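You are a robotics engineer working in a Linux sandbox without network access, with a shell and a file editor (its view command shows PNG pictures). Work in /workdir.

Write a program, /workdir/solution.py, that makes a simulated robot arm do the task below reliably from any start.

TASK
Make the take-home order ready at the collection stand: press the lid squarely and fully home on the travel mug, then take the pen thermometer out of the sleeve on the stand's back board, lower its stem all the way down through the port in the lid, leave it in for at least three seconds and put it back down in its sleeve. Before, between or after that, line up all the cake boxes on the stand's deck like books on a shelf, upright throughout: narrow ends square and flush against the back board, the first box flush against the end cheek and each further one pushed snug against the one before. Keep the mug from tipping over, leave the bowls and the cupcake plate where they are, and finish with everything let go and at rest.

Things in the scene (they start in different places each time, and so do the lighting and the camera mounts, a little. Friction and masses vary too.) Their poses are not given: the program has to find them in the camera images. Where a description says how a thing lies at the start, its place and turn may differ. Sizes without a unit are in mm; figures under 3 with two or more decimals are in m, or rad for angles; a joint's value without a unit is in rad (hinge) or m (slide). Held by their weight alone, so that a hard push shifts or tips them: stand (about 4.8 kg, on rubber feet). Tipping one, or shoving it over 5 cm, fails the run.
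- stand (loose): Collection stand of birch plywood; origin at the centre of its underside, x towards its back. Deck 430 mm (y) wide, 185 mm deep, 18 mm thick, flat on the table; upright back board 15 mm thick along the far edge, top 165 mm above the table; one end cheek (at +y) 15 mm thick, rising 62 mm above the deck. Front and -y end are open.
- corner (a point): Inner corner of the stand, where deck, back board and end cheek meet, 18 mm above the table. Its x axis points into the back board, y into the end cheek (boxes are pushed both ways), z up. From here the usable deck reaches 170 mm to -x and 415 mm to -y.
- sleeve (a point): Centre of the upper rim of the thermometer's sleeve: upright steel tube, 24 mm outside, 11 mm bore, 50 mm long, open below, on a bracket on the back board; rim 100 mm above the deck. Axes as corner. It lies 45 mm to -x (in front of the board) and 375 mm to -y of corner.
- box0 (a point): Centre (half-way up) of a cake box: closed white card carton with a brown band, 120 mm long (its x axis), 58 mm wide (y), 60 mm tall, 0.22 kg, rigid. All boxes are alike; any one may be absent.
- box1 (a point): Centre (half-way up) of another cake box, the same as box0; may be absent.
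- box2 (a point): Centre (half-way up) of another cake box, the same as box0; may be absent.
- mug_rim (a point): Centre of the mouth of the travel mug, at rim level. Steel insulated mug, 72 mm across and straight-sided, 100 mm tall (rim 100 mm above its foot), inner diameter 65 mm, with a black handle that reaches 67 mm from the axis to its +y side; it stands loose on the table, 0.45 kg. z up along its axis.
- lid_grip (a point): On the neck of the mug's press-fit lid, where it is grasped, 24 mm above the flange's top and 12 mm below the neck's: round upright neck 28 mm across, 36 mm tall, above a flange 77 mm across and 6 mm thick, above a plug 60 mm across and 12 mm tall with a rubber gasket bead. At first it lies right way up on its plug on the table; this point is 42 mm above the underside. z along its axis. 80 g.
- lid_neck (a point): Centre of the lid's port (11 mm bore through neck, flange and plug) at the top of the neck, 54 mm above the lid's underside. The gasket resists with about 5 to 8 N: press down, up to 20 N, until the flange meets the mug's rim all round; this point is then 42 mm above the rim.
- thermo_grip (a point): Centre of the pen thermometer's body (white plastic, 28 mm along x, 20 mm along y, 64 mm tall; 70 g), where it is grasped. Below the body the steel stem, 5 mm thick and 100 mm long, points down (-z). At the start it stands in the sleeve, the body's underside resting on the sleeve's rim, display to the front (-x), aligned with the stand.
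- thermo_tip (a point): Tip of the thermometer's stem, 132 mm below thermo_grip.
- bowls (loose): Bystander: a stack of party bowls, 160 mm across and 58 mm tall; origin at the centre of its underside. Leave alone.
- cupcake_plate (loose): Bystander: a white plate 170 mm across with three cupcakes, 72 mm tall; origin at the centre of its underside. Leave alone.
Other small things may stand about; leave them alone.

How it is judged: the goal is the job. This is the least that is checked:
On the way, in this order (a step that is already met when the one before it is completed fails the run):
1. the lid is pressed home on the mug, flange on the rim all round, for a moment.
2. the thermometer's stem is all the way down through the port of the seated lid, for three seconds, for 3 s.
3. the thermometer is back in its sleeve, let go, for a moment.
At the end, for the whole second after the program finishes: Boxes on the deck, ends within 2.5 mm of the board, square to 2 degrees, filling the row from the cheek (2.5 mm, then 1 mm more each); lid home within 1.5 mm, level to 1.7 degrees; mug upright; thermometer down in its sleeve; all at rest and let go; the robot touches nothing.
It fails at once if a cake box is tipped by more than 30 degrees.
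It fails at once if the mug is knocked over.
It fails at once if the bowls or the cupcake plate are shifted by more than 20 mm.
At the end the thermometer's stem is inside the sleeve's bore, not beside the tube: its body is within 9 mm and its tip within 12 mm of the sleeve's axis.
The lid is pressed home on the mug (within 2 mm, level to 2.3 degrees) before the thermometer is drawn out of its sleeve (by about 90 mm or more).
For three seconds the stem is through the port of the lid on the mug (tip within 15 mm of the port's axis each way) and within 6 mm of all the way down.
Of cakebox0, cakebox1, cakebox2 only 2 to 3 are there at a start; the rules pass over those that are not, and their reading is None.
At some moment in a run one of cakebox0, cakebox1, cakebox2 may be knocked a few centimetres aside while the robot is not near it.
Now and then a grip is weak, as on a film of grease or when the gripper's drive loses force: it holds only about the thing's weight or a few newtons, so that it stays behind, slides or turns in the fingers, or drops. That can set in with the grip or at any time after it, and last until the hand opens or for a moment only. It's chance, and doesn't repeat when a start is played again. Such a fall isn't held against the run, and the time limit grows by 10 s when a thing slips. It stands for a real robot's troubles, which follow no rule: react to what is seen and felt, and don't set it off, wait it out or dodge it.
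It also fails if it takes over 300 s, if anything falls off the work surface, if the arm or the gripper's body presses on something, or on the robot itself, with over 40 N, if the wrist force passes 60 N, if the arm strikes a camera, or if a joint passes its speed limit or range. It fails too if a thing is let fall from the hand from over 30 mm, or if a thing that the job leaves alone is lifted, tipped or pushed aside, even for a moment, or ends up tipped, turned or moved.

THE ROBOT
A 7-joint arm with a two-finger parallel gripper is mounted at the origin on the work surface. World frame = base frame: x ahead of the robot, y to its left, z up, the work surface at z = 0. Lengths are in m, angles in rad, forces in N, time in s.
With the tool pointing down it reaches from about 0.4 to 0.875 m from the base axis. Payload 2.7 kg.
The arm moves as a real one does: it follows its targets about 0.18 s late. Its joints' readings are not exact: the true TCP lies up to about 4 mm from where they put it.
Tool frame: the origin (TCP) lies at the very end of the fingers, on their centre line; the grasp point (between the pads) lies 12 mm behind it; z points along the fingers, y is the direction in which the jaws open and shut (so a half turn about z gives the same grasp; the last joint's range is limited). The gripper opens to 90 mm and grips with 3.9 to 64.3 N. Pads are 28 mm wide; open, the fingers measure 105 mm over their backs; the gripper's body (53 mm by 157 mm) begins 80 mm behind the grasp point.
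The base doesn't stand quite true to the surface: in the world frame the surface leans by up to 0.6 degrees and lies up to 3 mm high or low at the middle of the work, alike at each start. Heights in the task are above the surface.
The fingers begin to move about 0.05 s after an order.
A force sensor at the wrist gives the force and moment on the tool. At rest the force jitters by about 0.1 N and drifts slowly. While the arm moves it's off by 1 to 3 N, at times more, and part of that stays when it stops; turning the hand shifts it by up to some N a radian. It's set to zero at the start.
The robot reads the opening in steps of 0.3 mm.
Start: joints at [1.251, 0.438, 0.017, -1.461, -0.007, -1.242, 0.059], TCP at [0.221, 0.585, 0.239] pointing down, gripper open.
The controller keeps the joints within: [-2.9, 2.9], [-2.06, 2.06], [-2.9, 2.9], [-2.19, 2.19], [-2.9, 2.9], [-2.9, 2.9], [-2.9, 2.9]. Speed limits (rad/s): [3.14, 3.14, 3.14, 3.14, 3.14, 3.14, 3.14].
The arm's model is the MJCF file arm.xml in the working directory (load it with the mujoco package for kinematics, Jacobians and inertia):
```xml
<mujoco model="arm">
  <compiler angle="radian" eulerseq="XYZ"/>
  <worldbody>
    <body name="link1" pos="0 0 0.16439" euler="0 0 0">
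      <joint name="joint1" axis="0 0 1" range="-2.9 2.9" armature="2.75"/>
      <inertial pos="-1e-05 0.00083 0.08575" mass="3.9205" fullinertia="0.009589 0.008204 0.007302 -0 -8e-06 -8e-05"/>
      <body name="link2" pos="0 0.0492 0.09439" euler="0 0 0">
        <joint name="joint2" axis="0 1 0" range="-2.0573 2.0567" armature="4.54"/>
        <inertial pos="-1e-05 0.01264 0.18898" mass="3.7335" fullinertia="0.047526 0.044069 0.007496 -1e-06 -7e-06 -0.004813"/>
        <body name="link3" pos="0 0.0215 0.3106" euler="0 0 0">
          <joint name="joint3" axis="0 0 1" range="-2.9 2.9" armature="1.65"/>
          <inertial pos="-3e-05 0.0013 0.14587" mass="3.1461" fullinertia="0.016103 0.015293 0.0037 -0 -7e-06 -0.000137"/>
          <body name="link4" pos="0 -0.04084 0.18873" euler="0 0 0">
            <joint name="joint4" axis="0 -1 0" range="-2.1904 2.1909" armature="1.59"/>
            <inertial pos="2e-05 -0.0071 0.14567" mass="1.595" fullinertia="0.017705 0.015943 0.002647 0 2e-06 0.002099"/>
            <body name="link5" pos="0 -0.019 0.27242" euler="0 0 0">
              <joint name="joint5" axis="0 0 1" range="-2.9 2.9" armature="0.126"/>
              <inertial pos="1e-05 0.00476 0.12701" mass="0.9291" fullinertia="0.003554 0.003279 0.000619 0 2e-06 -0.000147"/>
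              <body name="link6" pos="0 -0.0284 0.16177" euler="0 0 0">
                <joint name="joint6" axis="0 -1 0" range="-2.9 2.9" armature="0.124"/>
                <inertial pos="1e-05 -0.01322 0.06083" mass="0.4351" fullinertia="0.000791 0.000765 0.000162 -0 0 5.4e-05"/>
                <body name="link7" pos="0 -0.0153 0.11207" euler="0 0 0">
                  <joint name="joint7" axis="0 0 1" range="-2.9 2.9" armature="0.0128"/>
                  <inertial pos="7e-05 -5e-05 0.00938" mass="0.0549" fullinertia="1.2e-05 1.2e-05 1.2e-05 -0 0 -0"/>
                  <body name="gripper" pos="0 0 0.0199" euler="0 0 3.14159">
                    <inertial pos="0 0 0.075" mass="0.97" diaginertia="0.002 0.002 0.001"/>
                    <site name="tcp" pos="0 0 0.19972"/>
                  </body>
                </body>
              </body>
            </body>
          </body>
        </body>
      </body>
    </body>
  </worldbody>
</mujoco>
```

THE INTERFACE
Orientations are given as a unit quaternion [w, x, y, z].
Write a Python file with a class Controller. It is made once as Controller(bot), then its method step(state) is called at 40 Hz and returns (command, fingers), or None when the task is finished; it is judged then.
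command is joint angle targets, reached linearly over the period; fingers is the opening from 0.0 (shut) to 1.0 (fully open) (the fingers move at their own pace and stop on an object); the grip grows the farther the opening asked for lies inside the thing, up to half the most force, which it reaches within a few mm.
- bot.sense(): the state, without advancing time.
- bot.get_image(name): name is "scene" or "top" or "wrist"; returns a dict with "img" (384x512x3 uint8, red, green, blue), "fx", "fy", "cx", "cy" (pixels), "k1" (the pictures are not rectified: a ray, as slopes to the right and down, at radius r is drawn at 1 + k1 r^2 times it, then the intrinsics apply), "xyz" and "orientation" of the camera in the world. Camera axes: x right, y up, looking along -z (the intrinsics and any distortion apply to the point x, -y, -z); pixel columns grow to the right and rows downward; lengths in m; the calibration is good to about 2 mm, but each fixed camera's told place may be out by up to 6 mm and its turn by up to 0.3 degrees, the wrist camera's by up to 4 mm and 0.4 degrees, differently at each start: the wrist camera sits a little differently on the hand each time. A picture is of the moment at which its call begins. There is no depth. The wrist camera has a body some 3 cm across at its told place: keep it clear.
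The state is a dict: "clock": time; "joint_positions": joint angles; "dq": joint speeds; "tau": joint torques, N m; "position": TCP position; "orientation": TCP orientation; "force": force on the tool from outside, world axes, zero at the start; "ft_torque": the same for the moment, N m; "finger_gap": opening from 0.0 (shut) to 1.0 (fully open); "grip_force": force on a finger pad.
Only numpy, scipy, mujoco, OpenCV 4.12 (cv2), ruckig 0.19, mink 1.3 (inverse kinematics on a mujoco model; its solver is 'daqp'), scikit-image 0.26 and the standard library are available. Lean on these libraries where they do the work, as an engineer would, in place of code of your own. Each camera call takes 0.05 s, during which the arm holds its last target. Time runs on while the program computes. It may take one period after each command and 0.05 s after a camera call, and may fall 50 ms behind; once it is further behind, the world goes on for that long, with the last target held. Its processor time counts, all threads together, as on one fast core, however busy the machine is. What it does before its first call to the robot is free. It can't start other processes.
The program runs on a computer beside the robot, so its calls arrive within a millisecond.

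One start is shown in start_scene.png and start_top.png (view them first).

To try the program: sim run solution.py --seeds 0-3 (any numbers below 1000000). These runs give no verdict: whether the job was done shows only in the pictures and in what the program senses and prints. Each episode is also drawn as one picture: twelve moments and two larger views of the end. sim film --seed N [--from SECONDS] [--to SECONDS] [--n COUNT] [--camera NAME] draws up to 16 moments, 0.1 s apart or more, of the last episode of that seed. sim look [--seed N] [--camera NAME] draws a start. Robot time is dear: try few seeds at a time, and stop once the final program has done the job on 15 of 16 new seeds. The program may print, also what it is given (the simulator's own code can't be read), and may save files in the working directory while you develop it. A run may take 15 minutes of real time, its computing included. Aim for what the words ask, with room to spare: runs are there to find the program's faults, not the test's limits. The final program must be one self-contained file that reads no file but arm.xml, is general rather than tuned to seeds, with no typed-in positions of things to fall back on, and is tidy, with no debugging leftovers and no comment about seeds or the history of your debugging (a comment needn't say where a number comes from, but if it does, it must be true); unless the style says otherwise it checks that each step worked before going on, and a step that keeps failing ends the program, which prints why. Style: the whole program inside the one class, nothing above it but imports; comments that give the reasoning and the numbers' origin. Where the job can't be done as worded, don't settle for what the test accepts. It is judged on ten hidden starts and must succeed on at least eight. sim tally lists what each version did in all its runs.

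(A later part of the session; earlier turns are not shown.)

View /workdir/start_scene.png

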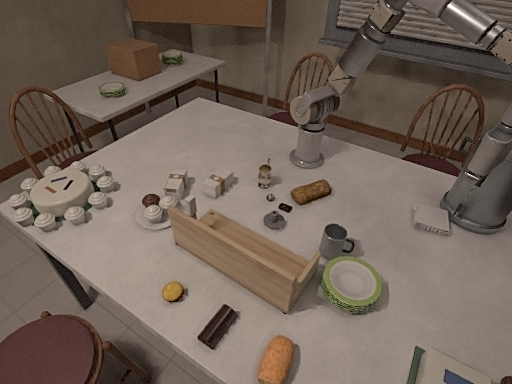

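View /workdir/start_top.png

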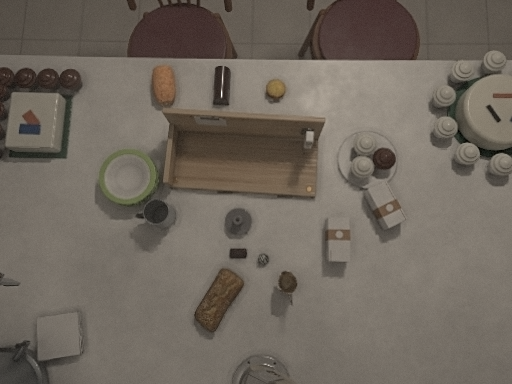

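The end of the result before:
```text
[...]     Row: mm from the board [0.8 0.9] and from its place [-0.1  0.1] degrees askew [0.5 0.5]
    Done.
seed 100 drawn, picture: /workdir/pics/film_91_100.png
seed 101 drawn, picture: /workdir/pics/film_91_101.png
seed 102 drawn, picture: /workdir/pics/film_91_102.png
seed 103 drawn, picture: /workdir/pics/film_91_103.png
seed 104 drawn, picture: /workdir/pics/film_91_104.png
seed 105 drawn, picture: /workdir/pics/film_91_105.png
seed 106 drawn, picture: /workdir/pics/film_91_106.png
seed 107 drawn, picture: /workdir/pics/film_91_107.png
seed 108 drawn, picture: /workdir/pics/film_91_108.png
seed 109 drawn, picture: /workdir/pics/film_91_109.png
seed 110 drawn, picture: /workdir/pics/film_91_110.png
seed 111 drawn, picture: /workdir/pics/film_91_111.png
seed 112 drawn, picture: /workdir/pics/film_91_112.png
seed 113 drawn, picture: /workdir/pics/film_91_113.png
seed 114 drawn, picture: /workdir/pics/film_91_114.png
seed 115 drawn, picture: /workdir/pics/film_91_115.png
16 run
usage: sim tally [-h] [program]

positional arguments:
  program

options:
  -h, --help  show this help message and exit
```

```bash
cd /workdir; sim tally solution.py; sim --help; sim film --help; ls pics | tail -20
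```

```text
versions 1-6: 37 runs
version 7, dev/w.py: 1 runs, on seeds 3; peak wrist force 3 N, highest fall 120 mm, largest shift of a thing to be left alone 0 mm
version 8, dev/w.py: 1 runs, on seeds 3; peak wrist force 67 N, highest fall 281 mm, largest shift of a thing to be left alone 3 mm
version 9, dev/w2.py: 5 runs, on seeds 0-4; peak wrist force 4 N, highest fall 117 mm, largest shift of a thing to be left alone 4 mm
version 10, dev/w.py: 8 runs, on seeds 7-14; peak wrist force 17 N, highest fall 0 mm, largest shift of a thing to be left alone 4 mm
version 11, dev/w2.py: 3 runs, on seeds 10-12; peak wrist force 22 N, highest fall 146 mm, largest shift of a thing to be left alone 17 mm
version 12, dev/w2.py: 1 runs, on seeds 10; peak wrist force 18 N, highest fall 129 mm, largest shift of a thing to be left alone 0 mm
version 13, dev/w2.py: 3 runs, on seeds 15-17; peak wrist force 62 N, highest fall 82 mm, largest shift of a thing to be left alone 0 mm
version 14, dev/w2.py: 4 runs, on seeds 16-19; peak wrist force 17 N, highest fall 84 mm, largest shift of a thing to be left alone 0 mm
version 15, dev/w2.py: 1 runs, on seeds 16; peak wrist force 2 N, highest fall 40 mm, largest shift of a thing to be left alone 0 mm
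version 16, dev/w.py: 10 runs, on seeds 20-29; peak wrist force 17 N, highest fall 0 mm, largest shift of a thing to be left alone 2 mm
version 17, dev/w2.py: 1 runs, on seeds 17; peak wrist force 14 N, highest fall 0 mm, largest shift of a thing to be left alone 0 mm
version 18, solution.py as it stands: 16 runs, on seeds 100-115; peak wrist force 18 N, highest fall 0 mm, largest shift of a thing to be left alone 2 mm
usage: sim [-h] {run,look,film,tally} ...

positional arguments:
  {run,look,film,tally}

options:
  -h, --help            show this help message and exit
usage: sim film [-h] [--seed SEED] [--from START] [--to STOP] [--n N]
                [--camera CAMERA]

options:
  -h, --help       show this help message and exit
  --seed SEED
  --from START
  --to STOP
  --n N
  --camera CAMERA
film_91_106.png
film_91_107.png
film_91_108.png
film_91_109.png
film_91_110.png
film_91_111.png
film_91_112.png
film_91_113.png
film_91_114.png
film_91_115.png
look_1.png
look_2.png
look_3.png
look_4.png
look_5.png
look_6.png
look_7.png
look_8.png
part_0_16.png
part_1_17.png
```

```bash
cd /workdir; time sim film --seed 100 --from 0 --to 146 --n 2 --camera top; f=$(ls -t pics/*.png | head -1); python -c "
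import cv2;print(cv2.imread('$f').shape)"; echo $f; cp $f mtest.png
```

View /workdir/mtest.png

```text
picture: /workdir/pics/part_2_100.png
(450, 1200, 3)
pics/part_2_100.png

real	0m2.087s
user	0m0.036s
sys	0m0.019s
```

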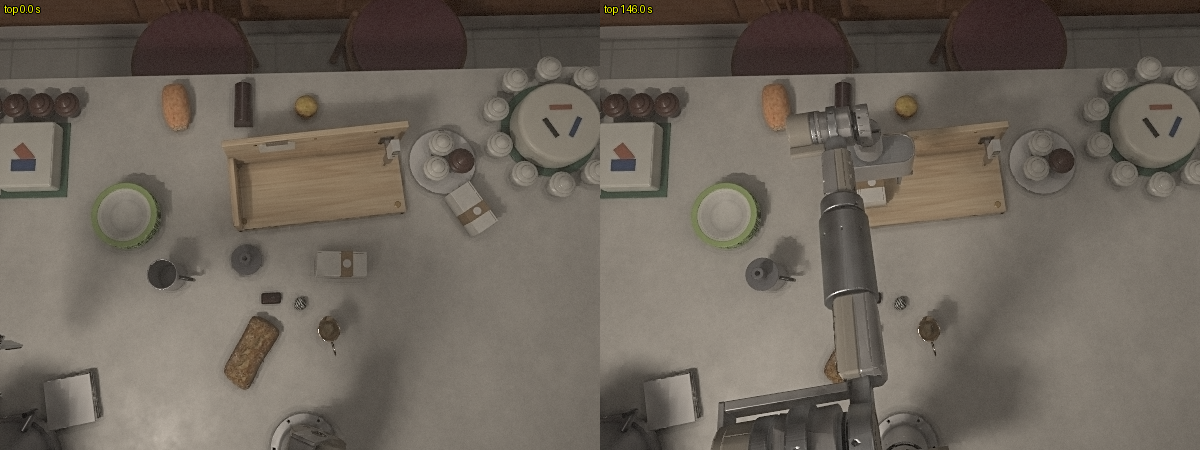

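```bash
cd /workdir; mkdir -p data/se; for s in $(seq 100 115); do T=$(grep "^seed $s: ran" f1.txt | sed 's/.*ran (\([0-9]*\).*/\1/'); p=$(sim film --seed $s --from 0 --to $T --n 2 --camera top | sed 's/picture: //'); cp $p data/se/$s.png; done
python -c "
import cv2,numpy as np
out=[]
for s in range(100,116):
    im=cv2.imread(f'data/se/{s}.png').astype(np.float32)
    a,b=im[:,:600],im[:,600:]
    def hp(x):
        g=np.log(cv2.GaussianBlur(x,(0,0),1).mean(2)+10); return g-cv2.GaussianBlur(g,(0,0),5)
    d=np.clip(128+900*(hp(b)-hp(a)),0,255).astype(np.uint8)
    cv2.putText(d,str(s),(10,40),0,1,255,2); out.append(d[40:420])
    cv2.putText(out[-1],str(s),(10,30),0,1,255,2)
cv2.imwrite('mdiff.png',np.vstack([np.hstack(out[i:i+4]) for i in range(0,16,4)]))
"
```

View /workdir/mdiff.png

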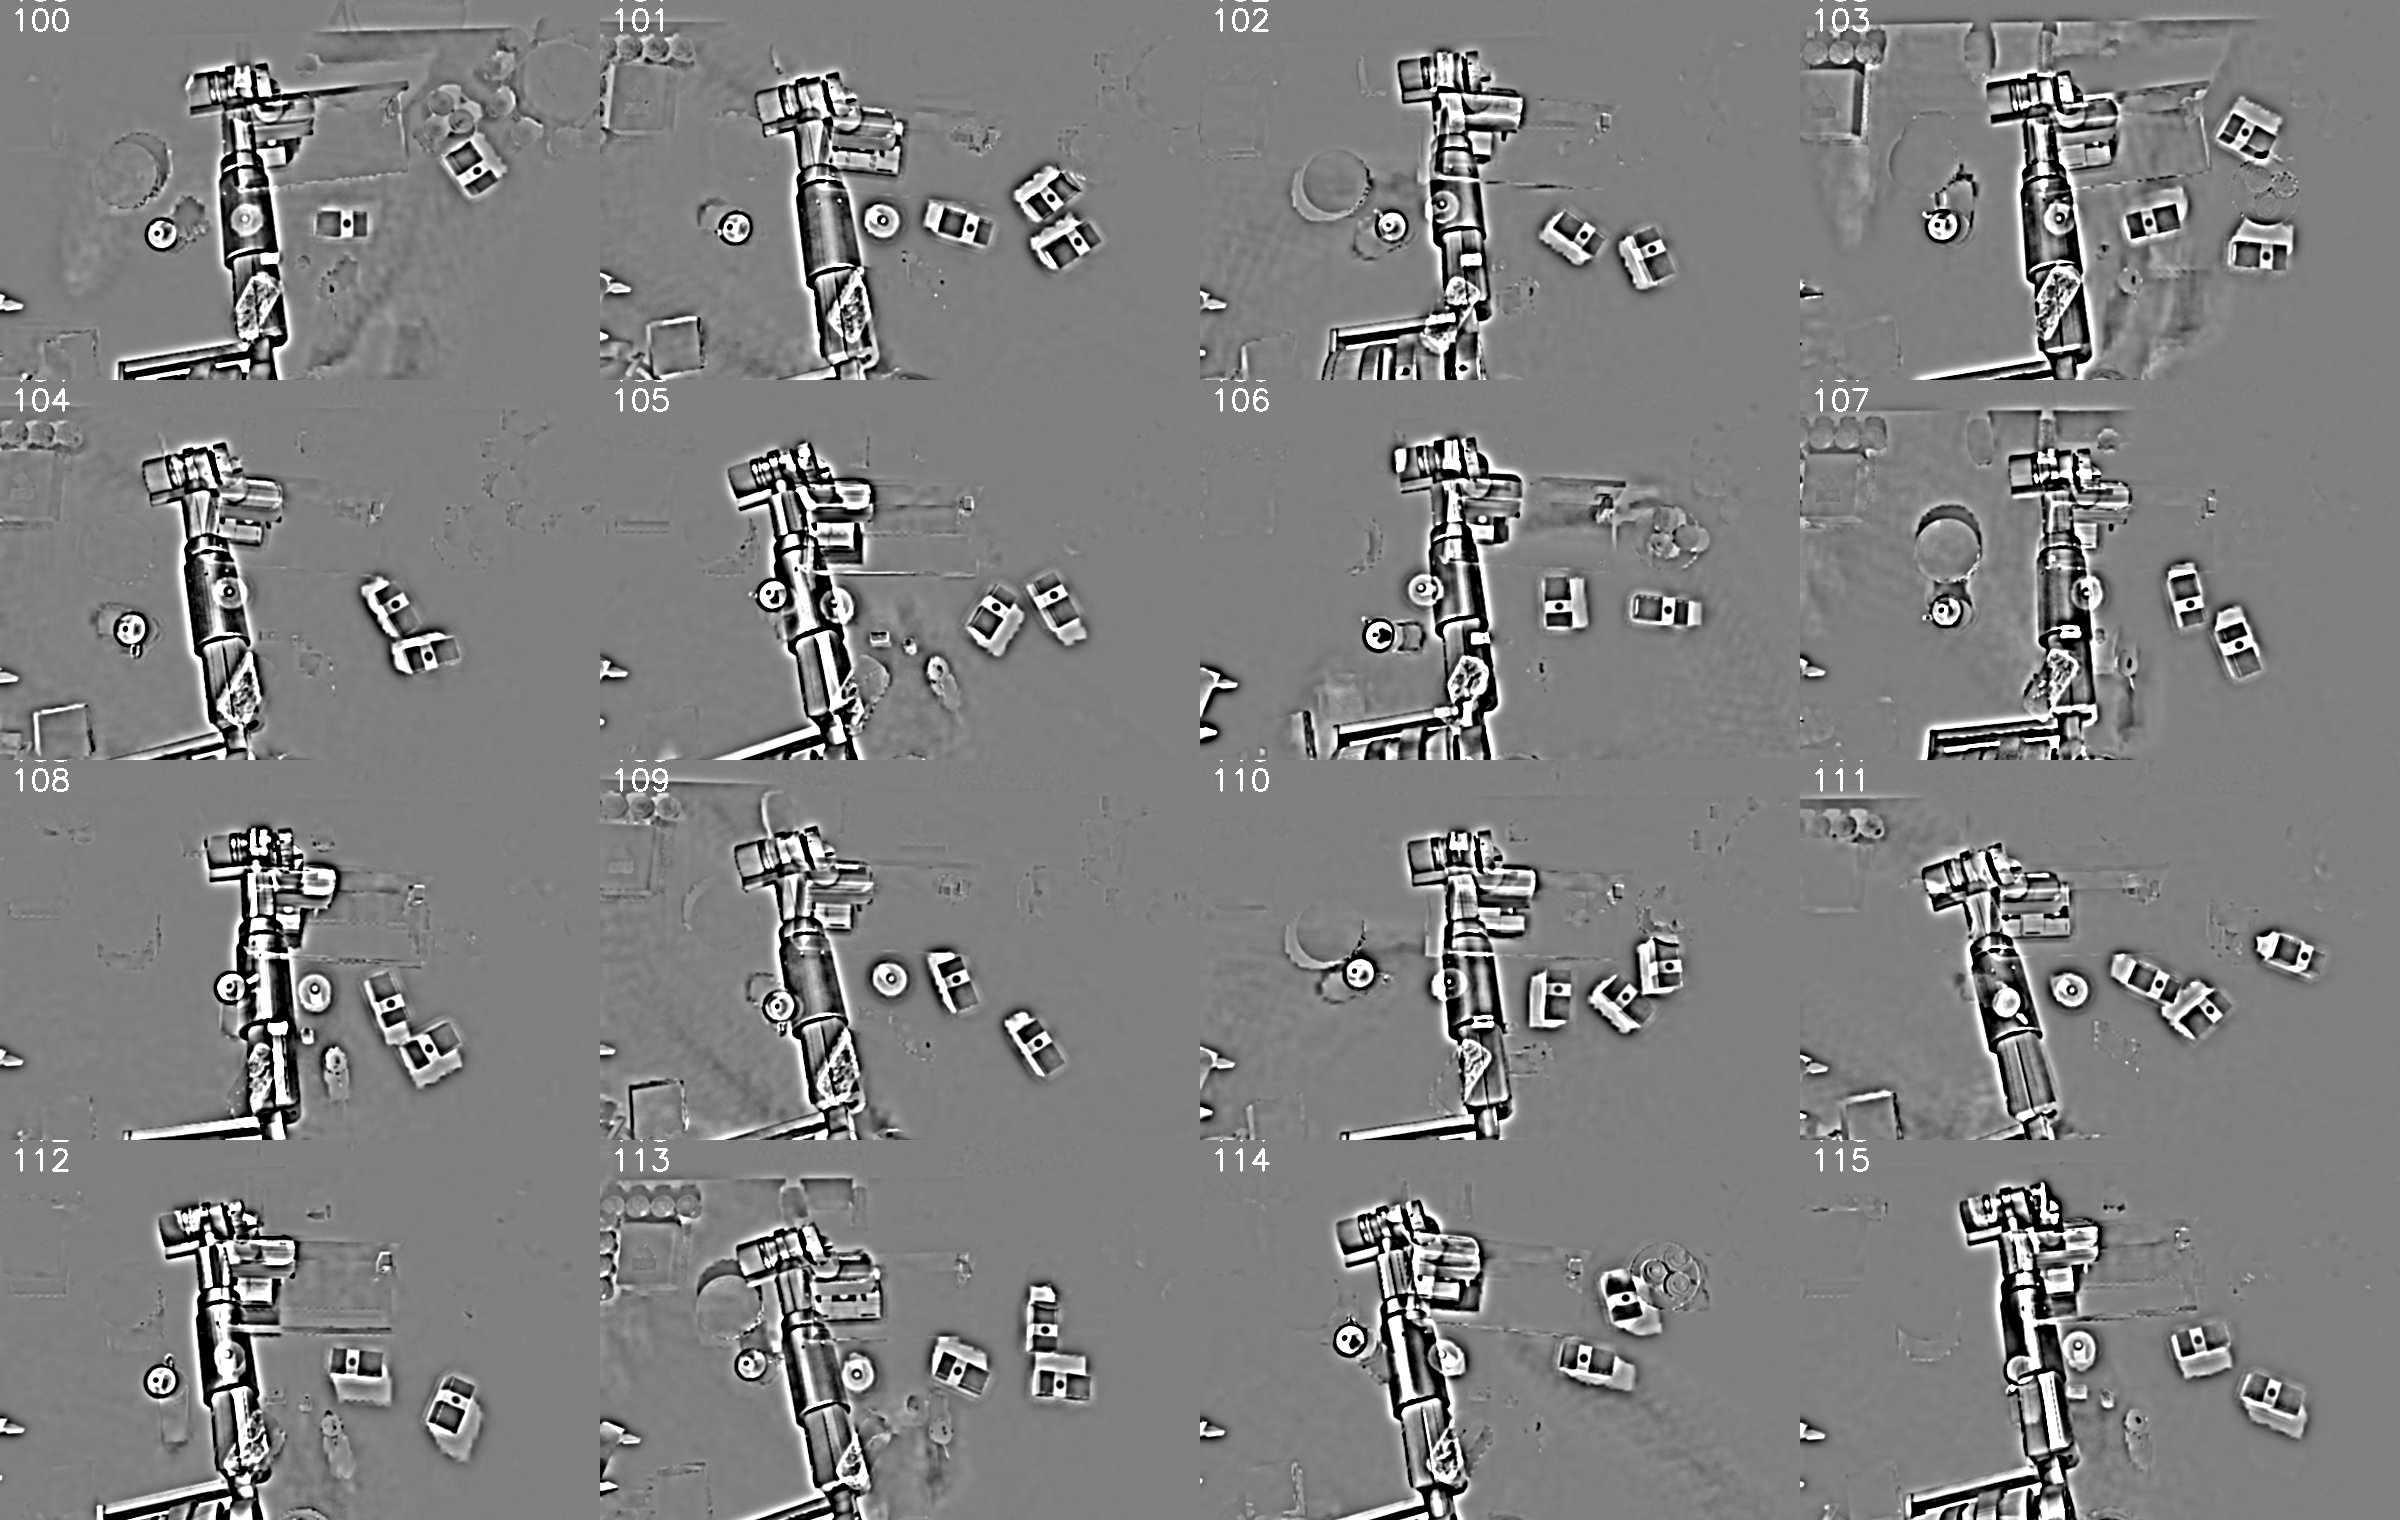

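```bash
cd /workdir; p=$(sim film --seed 114 --from 70 --to 130 --n 16 --camera top | sed 's/picture: //'); cp $p m114.png; python -c "
import cv2;print(cv2.imread('m114.png').shape)"; grep -n "plate\|def " solution.py
```

View /workdir/m114.png

```text
(900, 1200, 3)
61:    def __init__(self, bot):
81:    def step(self, state):
91:    def _job(self):
106:    def _attempt(self, name, action, recover, tries=4):
119:    def _require(condition, complaint):
123:    def _survey(self):
162:    def _confirm(self, candidates, height, shots):
172:    def _go_park(self):
183:    def _seat_lid(self):
205:    def _lid_entered(self):
209:    def _press(self, depth):
213:    def _carry_lid(self):
241:    def _measure_lid(self):
246:    def _refind_lid(self):
273:    def _dip_pen(self):
277:    def _return_pen(self):
283:    def _mouth(self, holder, above=0.):
286:    def _move_pen(self, target):
309:    def _insert_pen(self, target, yaw):
330:    def _see_pen(self):
345:    def _refind_pen(self):
365:    def _rescue_pen(self):
407:    def _lying(self, place, heading):
411:    def _heading(pen):
415:    def _see_lying_pen(self, guesses, on_deck=False):
437:    def _shelve_boxes(self):
446:    def _corners(self, box):
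450:    def _skew(self, box):
453:    def _in_row(self, box):
459:    def _fetch_box(self):
460:        def room(box):
481:        # With the fingertips higher than the deck or the plate's rim beside it, and if there is
491:    def _place_box(self):
494:        def hand(x, y, z):
521:    def _tidy_row(self):
554:    def _push_side(self, x, y, gap):
558:    def _push(self, start, axis, gap, roll):
571:    def _see_boxes(self, shot, centre, half):
593:    def _refind_boxes(self):
603:    def _has_room(self, thing, pose, neighbours=()):
610:    def _grasp(self, thing, pose, approach):
624:    def _lift(self, height, speed=.3):
638:    def _release(self, opening):
643:    def _check_hold(self):
647:        def measure(slide, turn, spread, reaches):
674:    def _aim(self, place, yaw):
681:    def _put_back(self):
692:    def _forward(self, joints):
699:    def _tool(self):
702:    def _hand(self, place, yaw, pitch=0., roll=0.):
707:    def _shifted(self, shift):
710:    def _command(self, pose):
724:    def _wait(self, seconds):
728:    def _path(self, pose, speed):
730:        def coordinates(frame):
747:    def _move(self, pose, speed=.4, rest=.4):
758:    def _rise(self, height, speed=.3, rest=.1):
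762:    def _feel(self, shift, speed, limit):
782:    def _fingers(self, opening):
790:    def _look(self, point, yaw, height, pitch=0., roll=0., ahead=.025):
798:    def _look_twice(self, point, height):
808:    def _frame(place=(0, 0, 0), turn=(0, 0, 0)):
813:    def _upright(self, place, yaw=0.):
817:    def _apply(frame, points):
820:    def _at(self, thing, x=0., y=0., z=0.):
823:    def _within(self, thing, points):
827:    def _yaw(frame):
830:    def _tilt(self, frame):
834:    def _bearing(thing):
838:    def _wrap(angle, period=2 * np.pi):
842:    def _thing(kind, pose, support=0.):
846:    def _build_shape(solids):
861:    def _depth(self, thing, eye, points):
873:    def _shot(self, name):
887:    def _camera(self, shot):
890:    def _project(self, shot, points):
899:    def _sample(image, pixels):
904:    def _grid(self, centre=(.45, 0), half=(.45, .75)):
910:    def _in_reach(grid):
915:    def _plan_view(self, shot, image, grid, height):
919:    def _peaks(self, score, grid, count):
923:    def _find_stand(self, top):
938:    def _ring_score(self, shot, grid, radius, height):
948:    def _find_rings(self, kind, top, scene, radius, height, bonus=0.):
956:    def _find_mugs(self, top, scene):
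959:    def _find_lids(self, top, scene):
966:    def _find_boxes(self, shot, grid, floor=0.):
991:    def _find_lying_pens(self, top):
1013:    def _edges(self, kind, eye):
1019:        def add(point, along, across, *traits):
1022:        def line(start, end, across, step, *traits):
1028:        def ring(centre, radius, count, lean, *traits):
1033:        def cuboid(low, high, rounding, steps, *traits):
1046:        def flanks(radius, bottom, top, *traits):
1092:    def _hidden(self, thing, shot, eye, points):
1104:    def _match(self, thing, shot, reach):
1147:    def _fit(self, things, shots, spreads, reaches=(12, 6, 3, 2), calibrate=False):
1161:        def place(x):
1169:        def misses(x, matches, scale):
1187:    def _search(self, thing, shots, spread):
```

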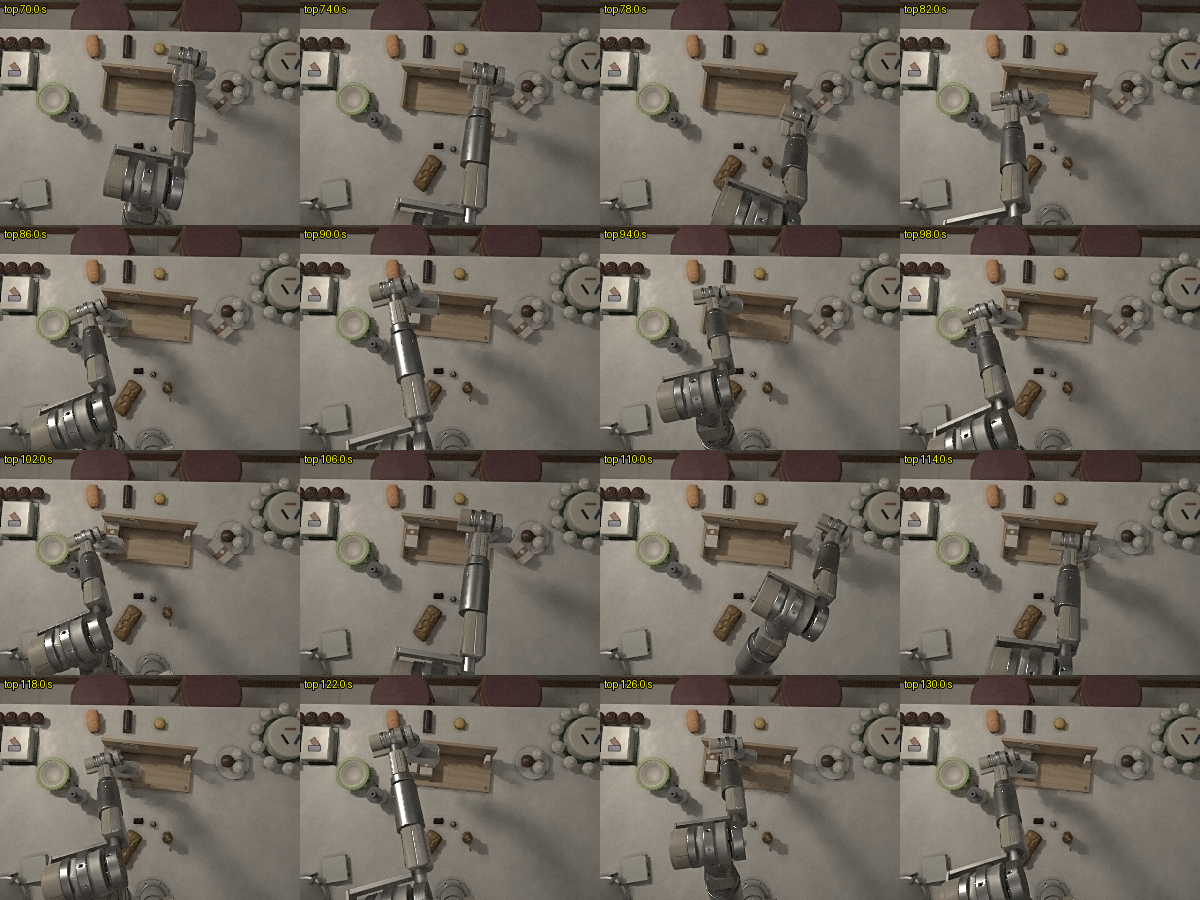

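```bash
cd /workdir; for r in "0 5" "86 102" "122 145"; do set -- $r; p=$(sim film --seed 114 --from $1 --to $2 --n 2 --camera top | sed 's/picture: //'); cp $p data/se/k_$1.png; done
python -c "
import cv2,numpy as np
fr={}
for a,b in((0,5),(86,102),(122,145)):
    im=cv2.imread(f'data/se/k_{a}.png'); fr[a]=im[:,:600]; fr[b]=im[:,600:]
def g(x):
    x=np.log(cv2.GaussianBlur(x.astype(np.float32),(0,0),.8).mean(2)+10); return (x-cv2.GaussianBlur(x,(0,0),4))[145:195,455:505].copy()
for t in fr:
    w=np.eye(2,3,dtype=np.float32); c,w=cv2.findTransformECC(g(fr[0]),g(fr[t]),w,cv2.MOTION_TRANSLATION); print(t,round(c,3),w[:,2].round(2))
cv2.imwrite('m114b.png',np.hstack([cv2.resize(f[120:250,390:520],None,fx=2.5,fy=2.5) for f in fr.values()]))
"
```

View /workdir/m114b.png

```text
0 1.0 [-0.  0.]
5 1.0 [ 0.01 -0.03]
86 0.983 [ 0.79 -0.04]
102 0.983 [ 0.79 -0.04]
122 0.986 [ 0.77 -0.04]
145 0.986 [ 0.77 -0.04]
```

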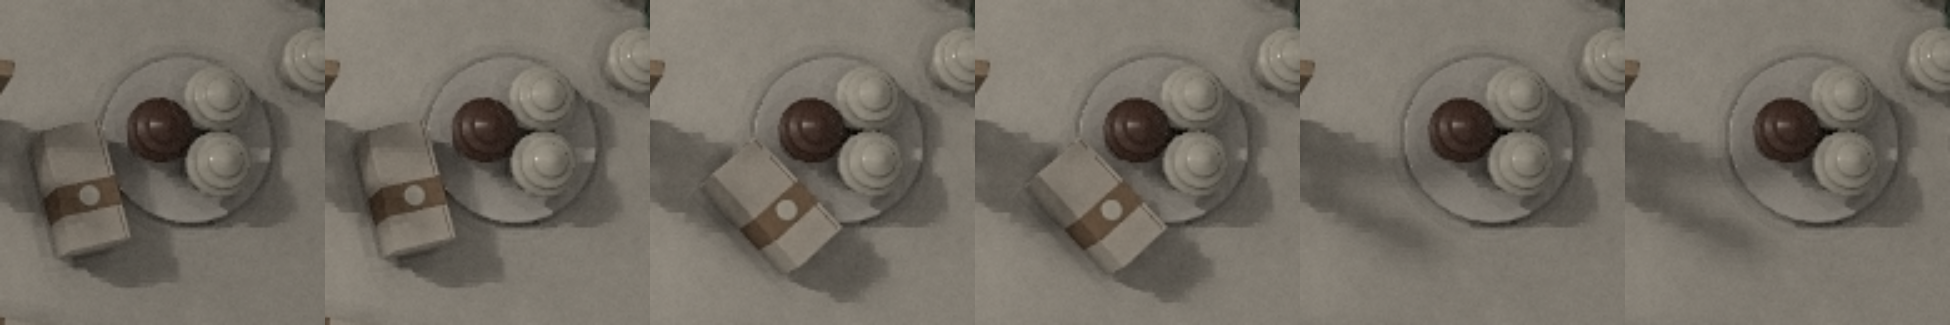

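```bash
cd /workdir; p=$(sim film --seed 114 --from 5 --to 70 --n 16 --camera top | sed 's/picture: //'); cp $p m114.png
```

View /workdir/m114.png

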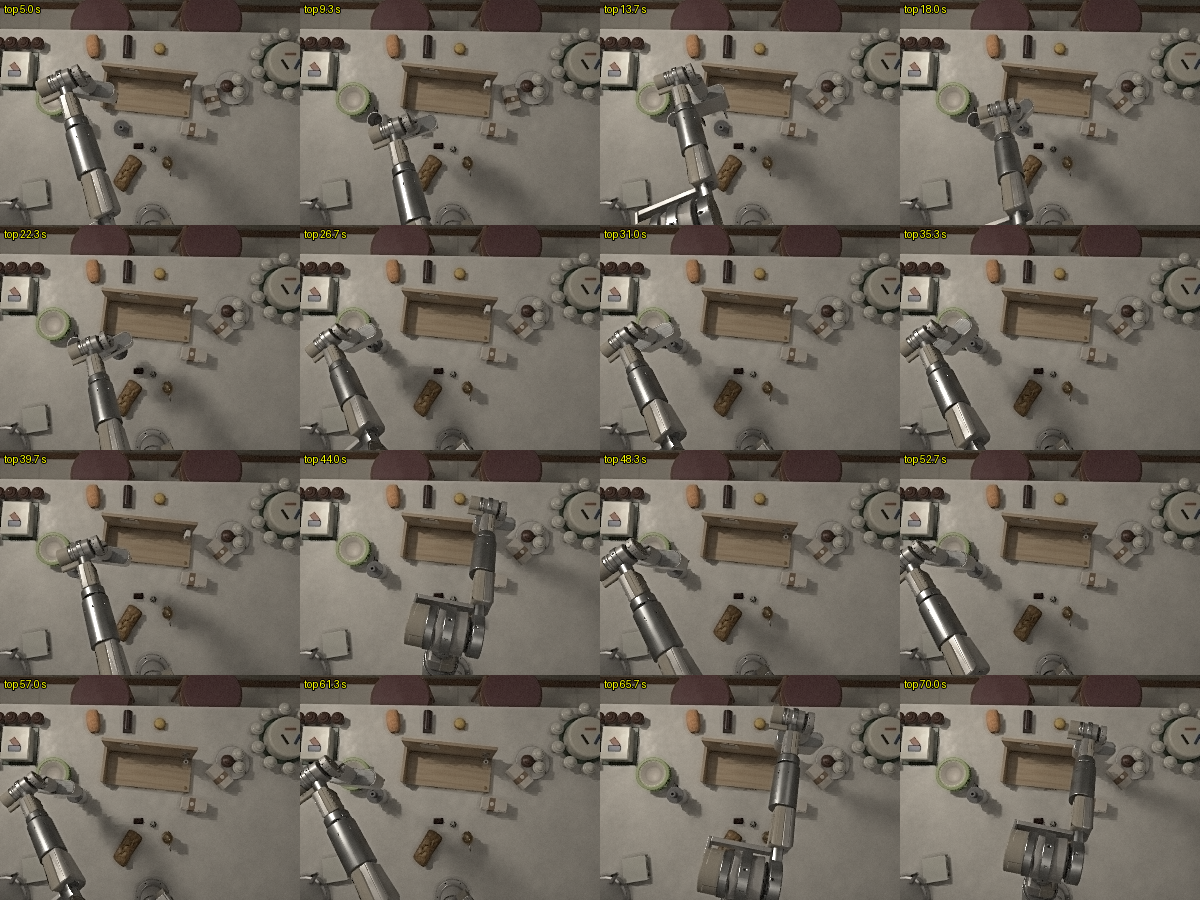

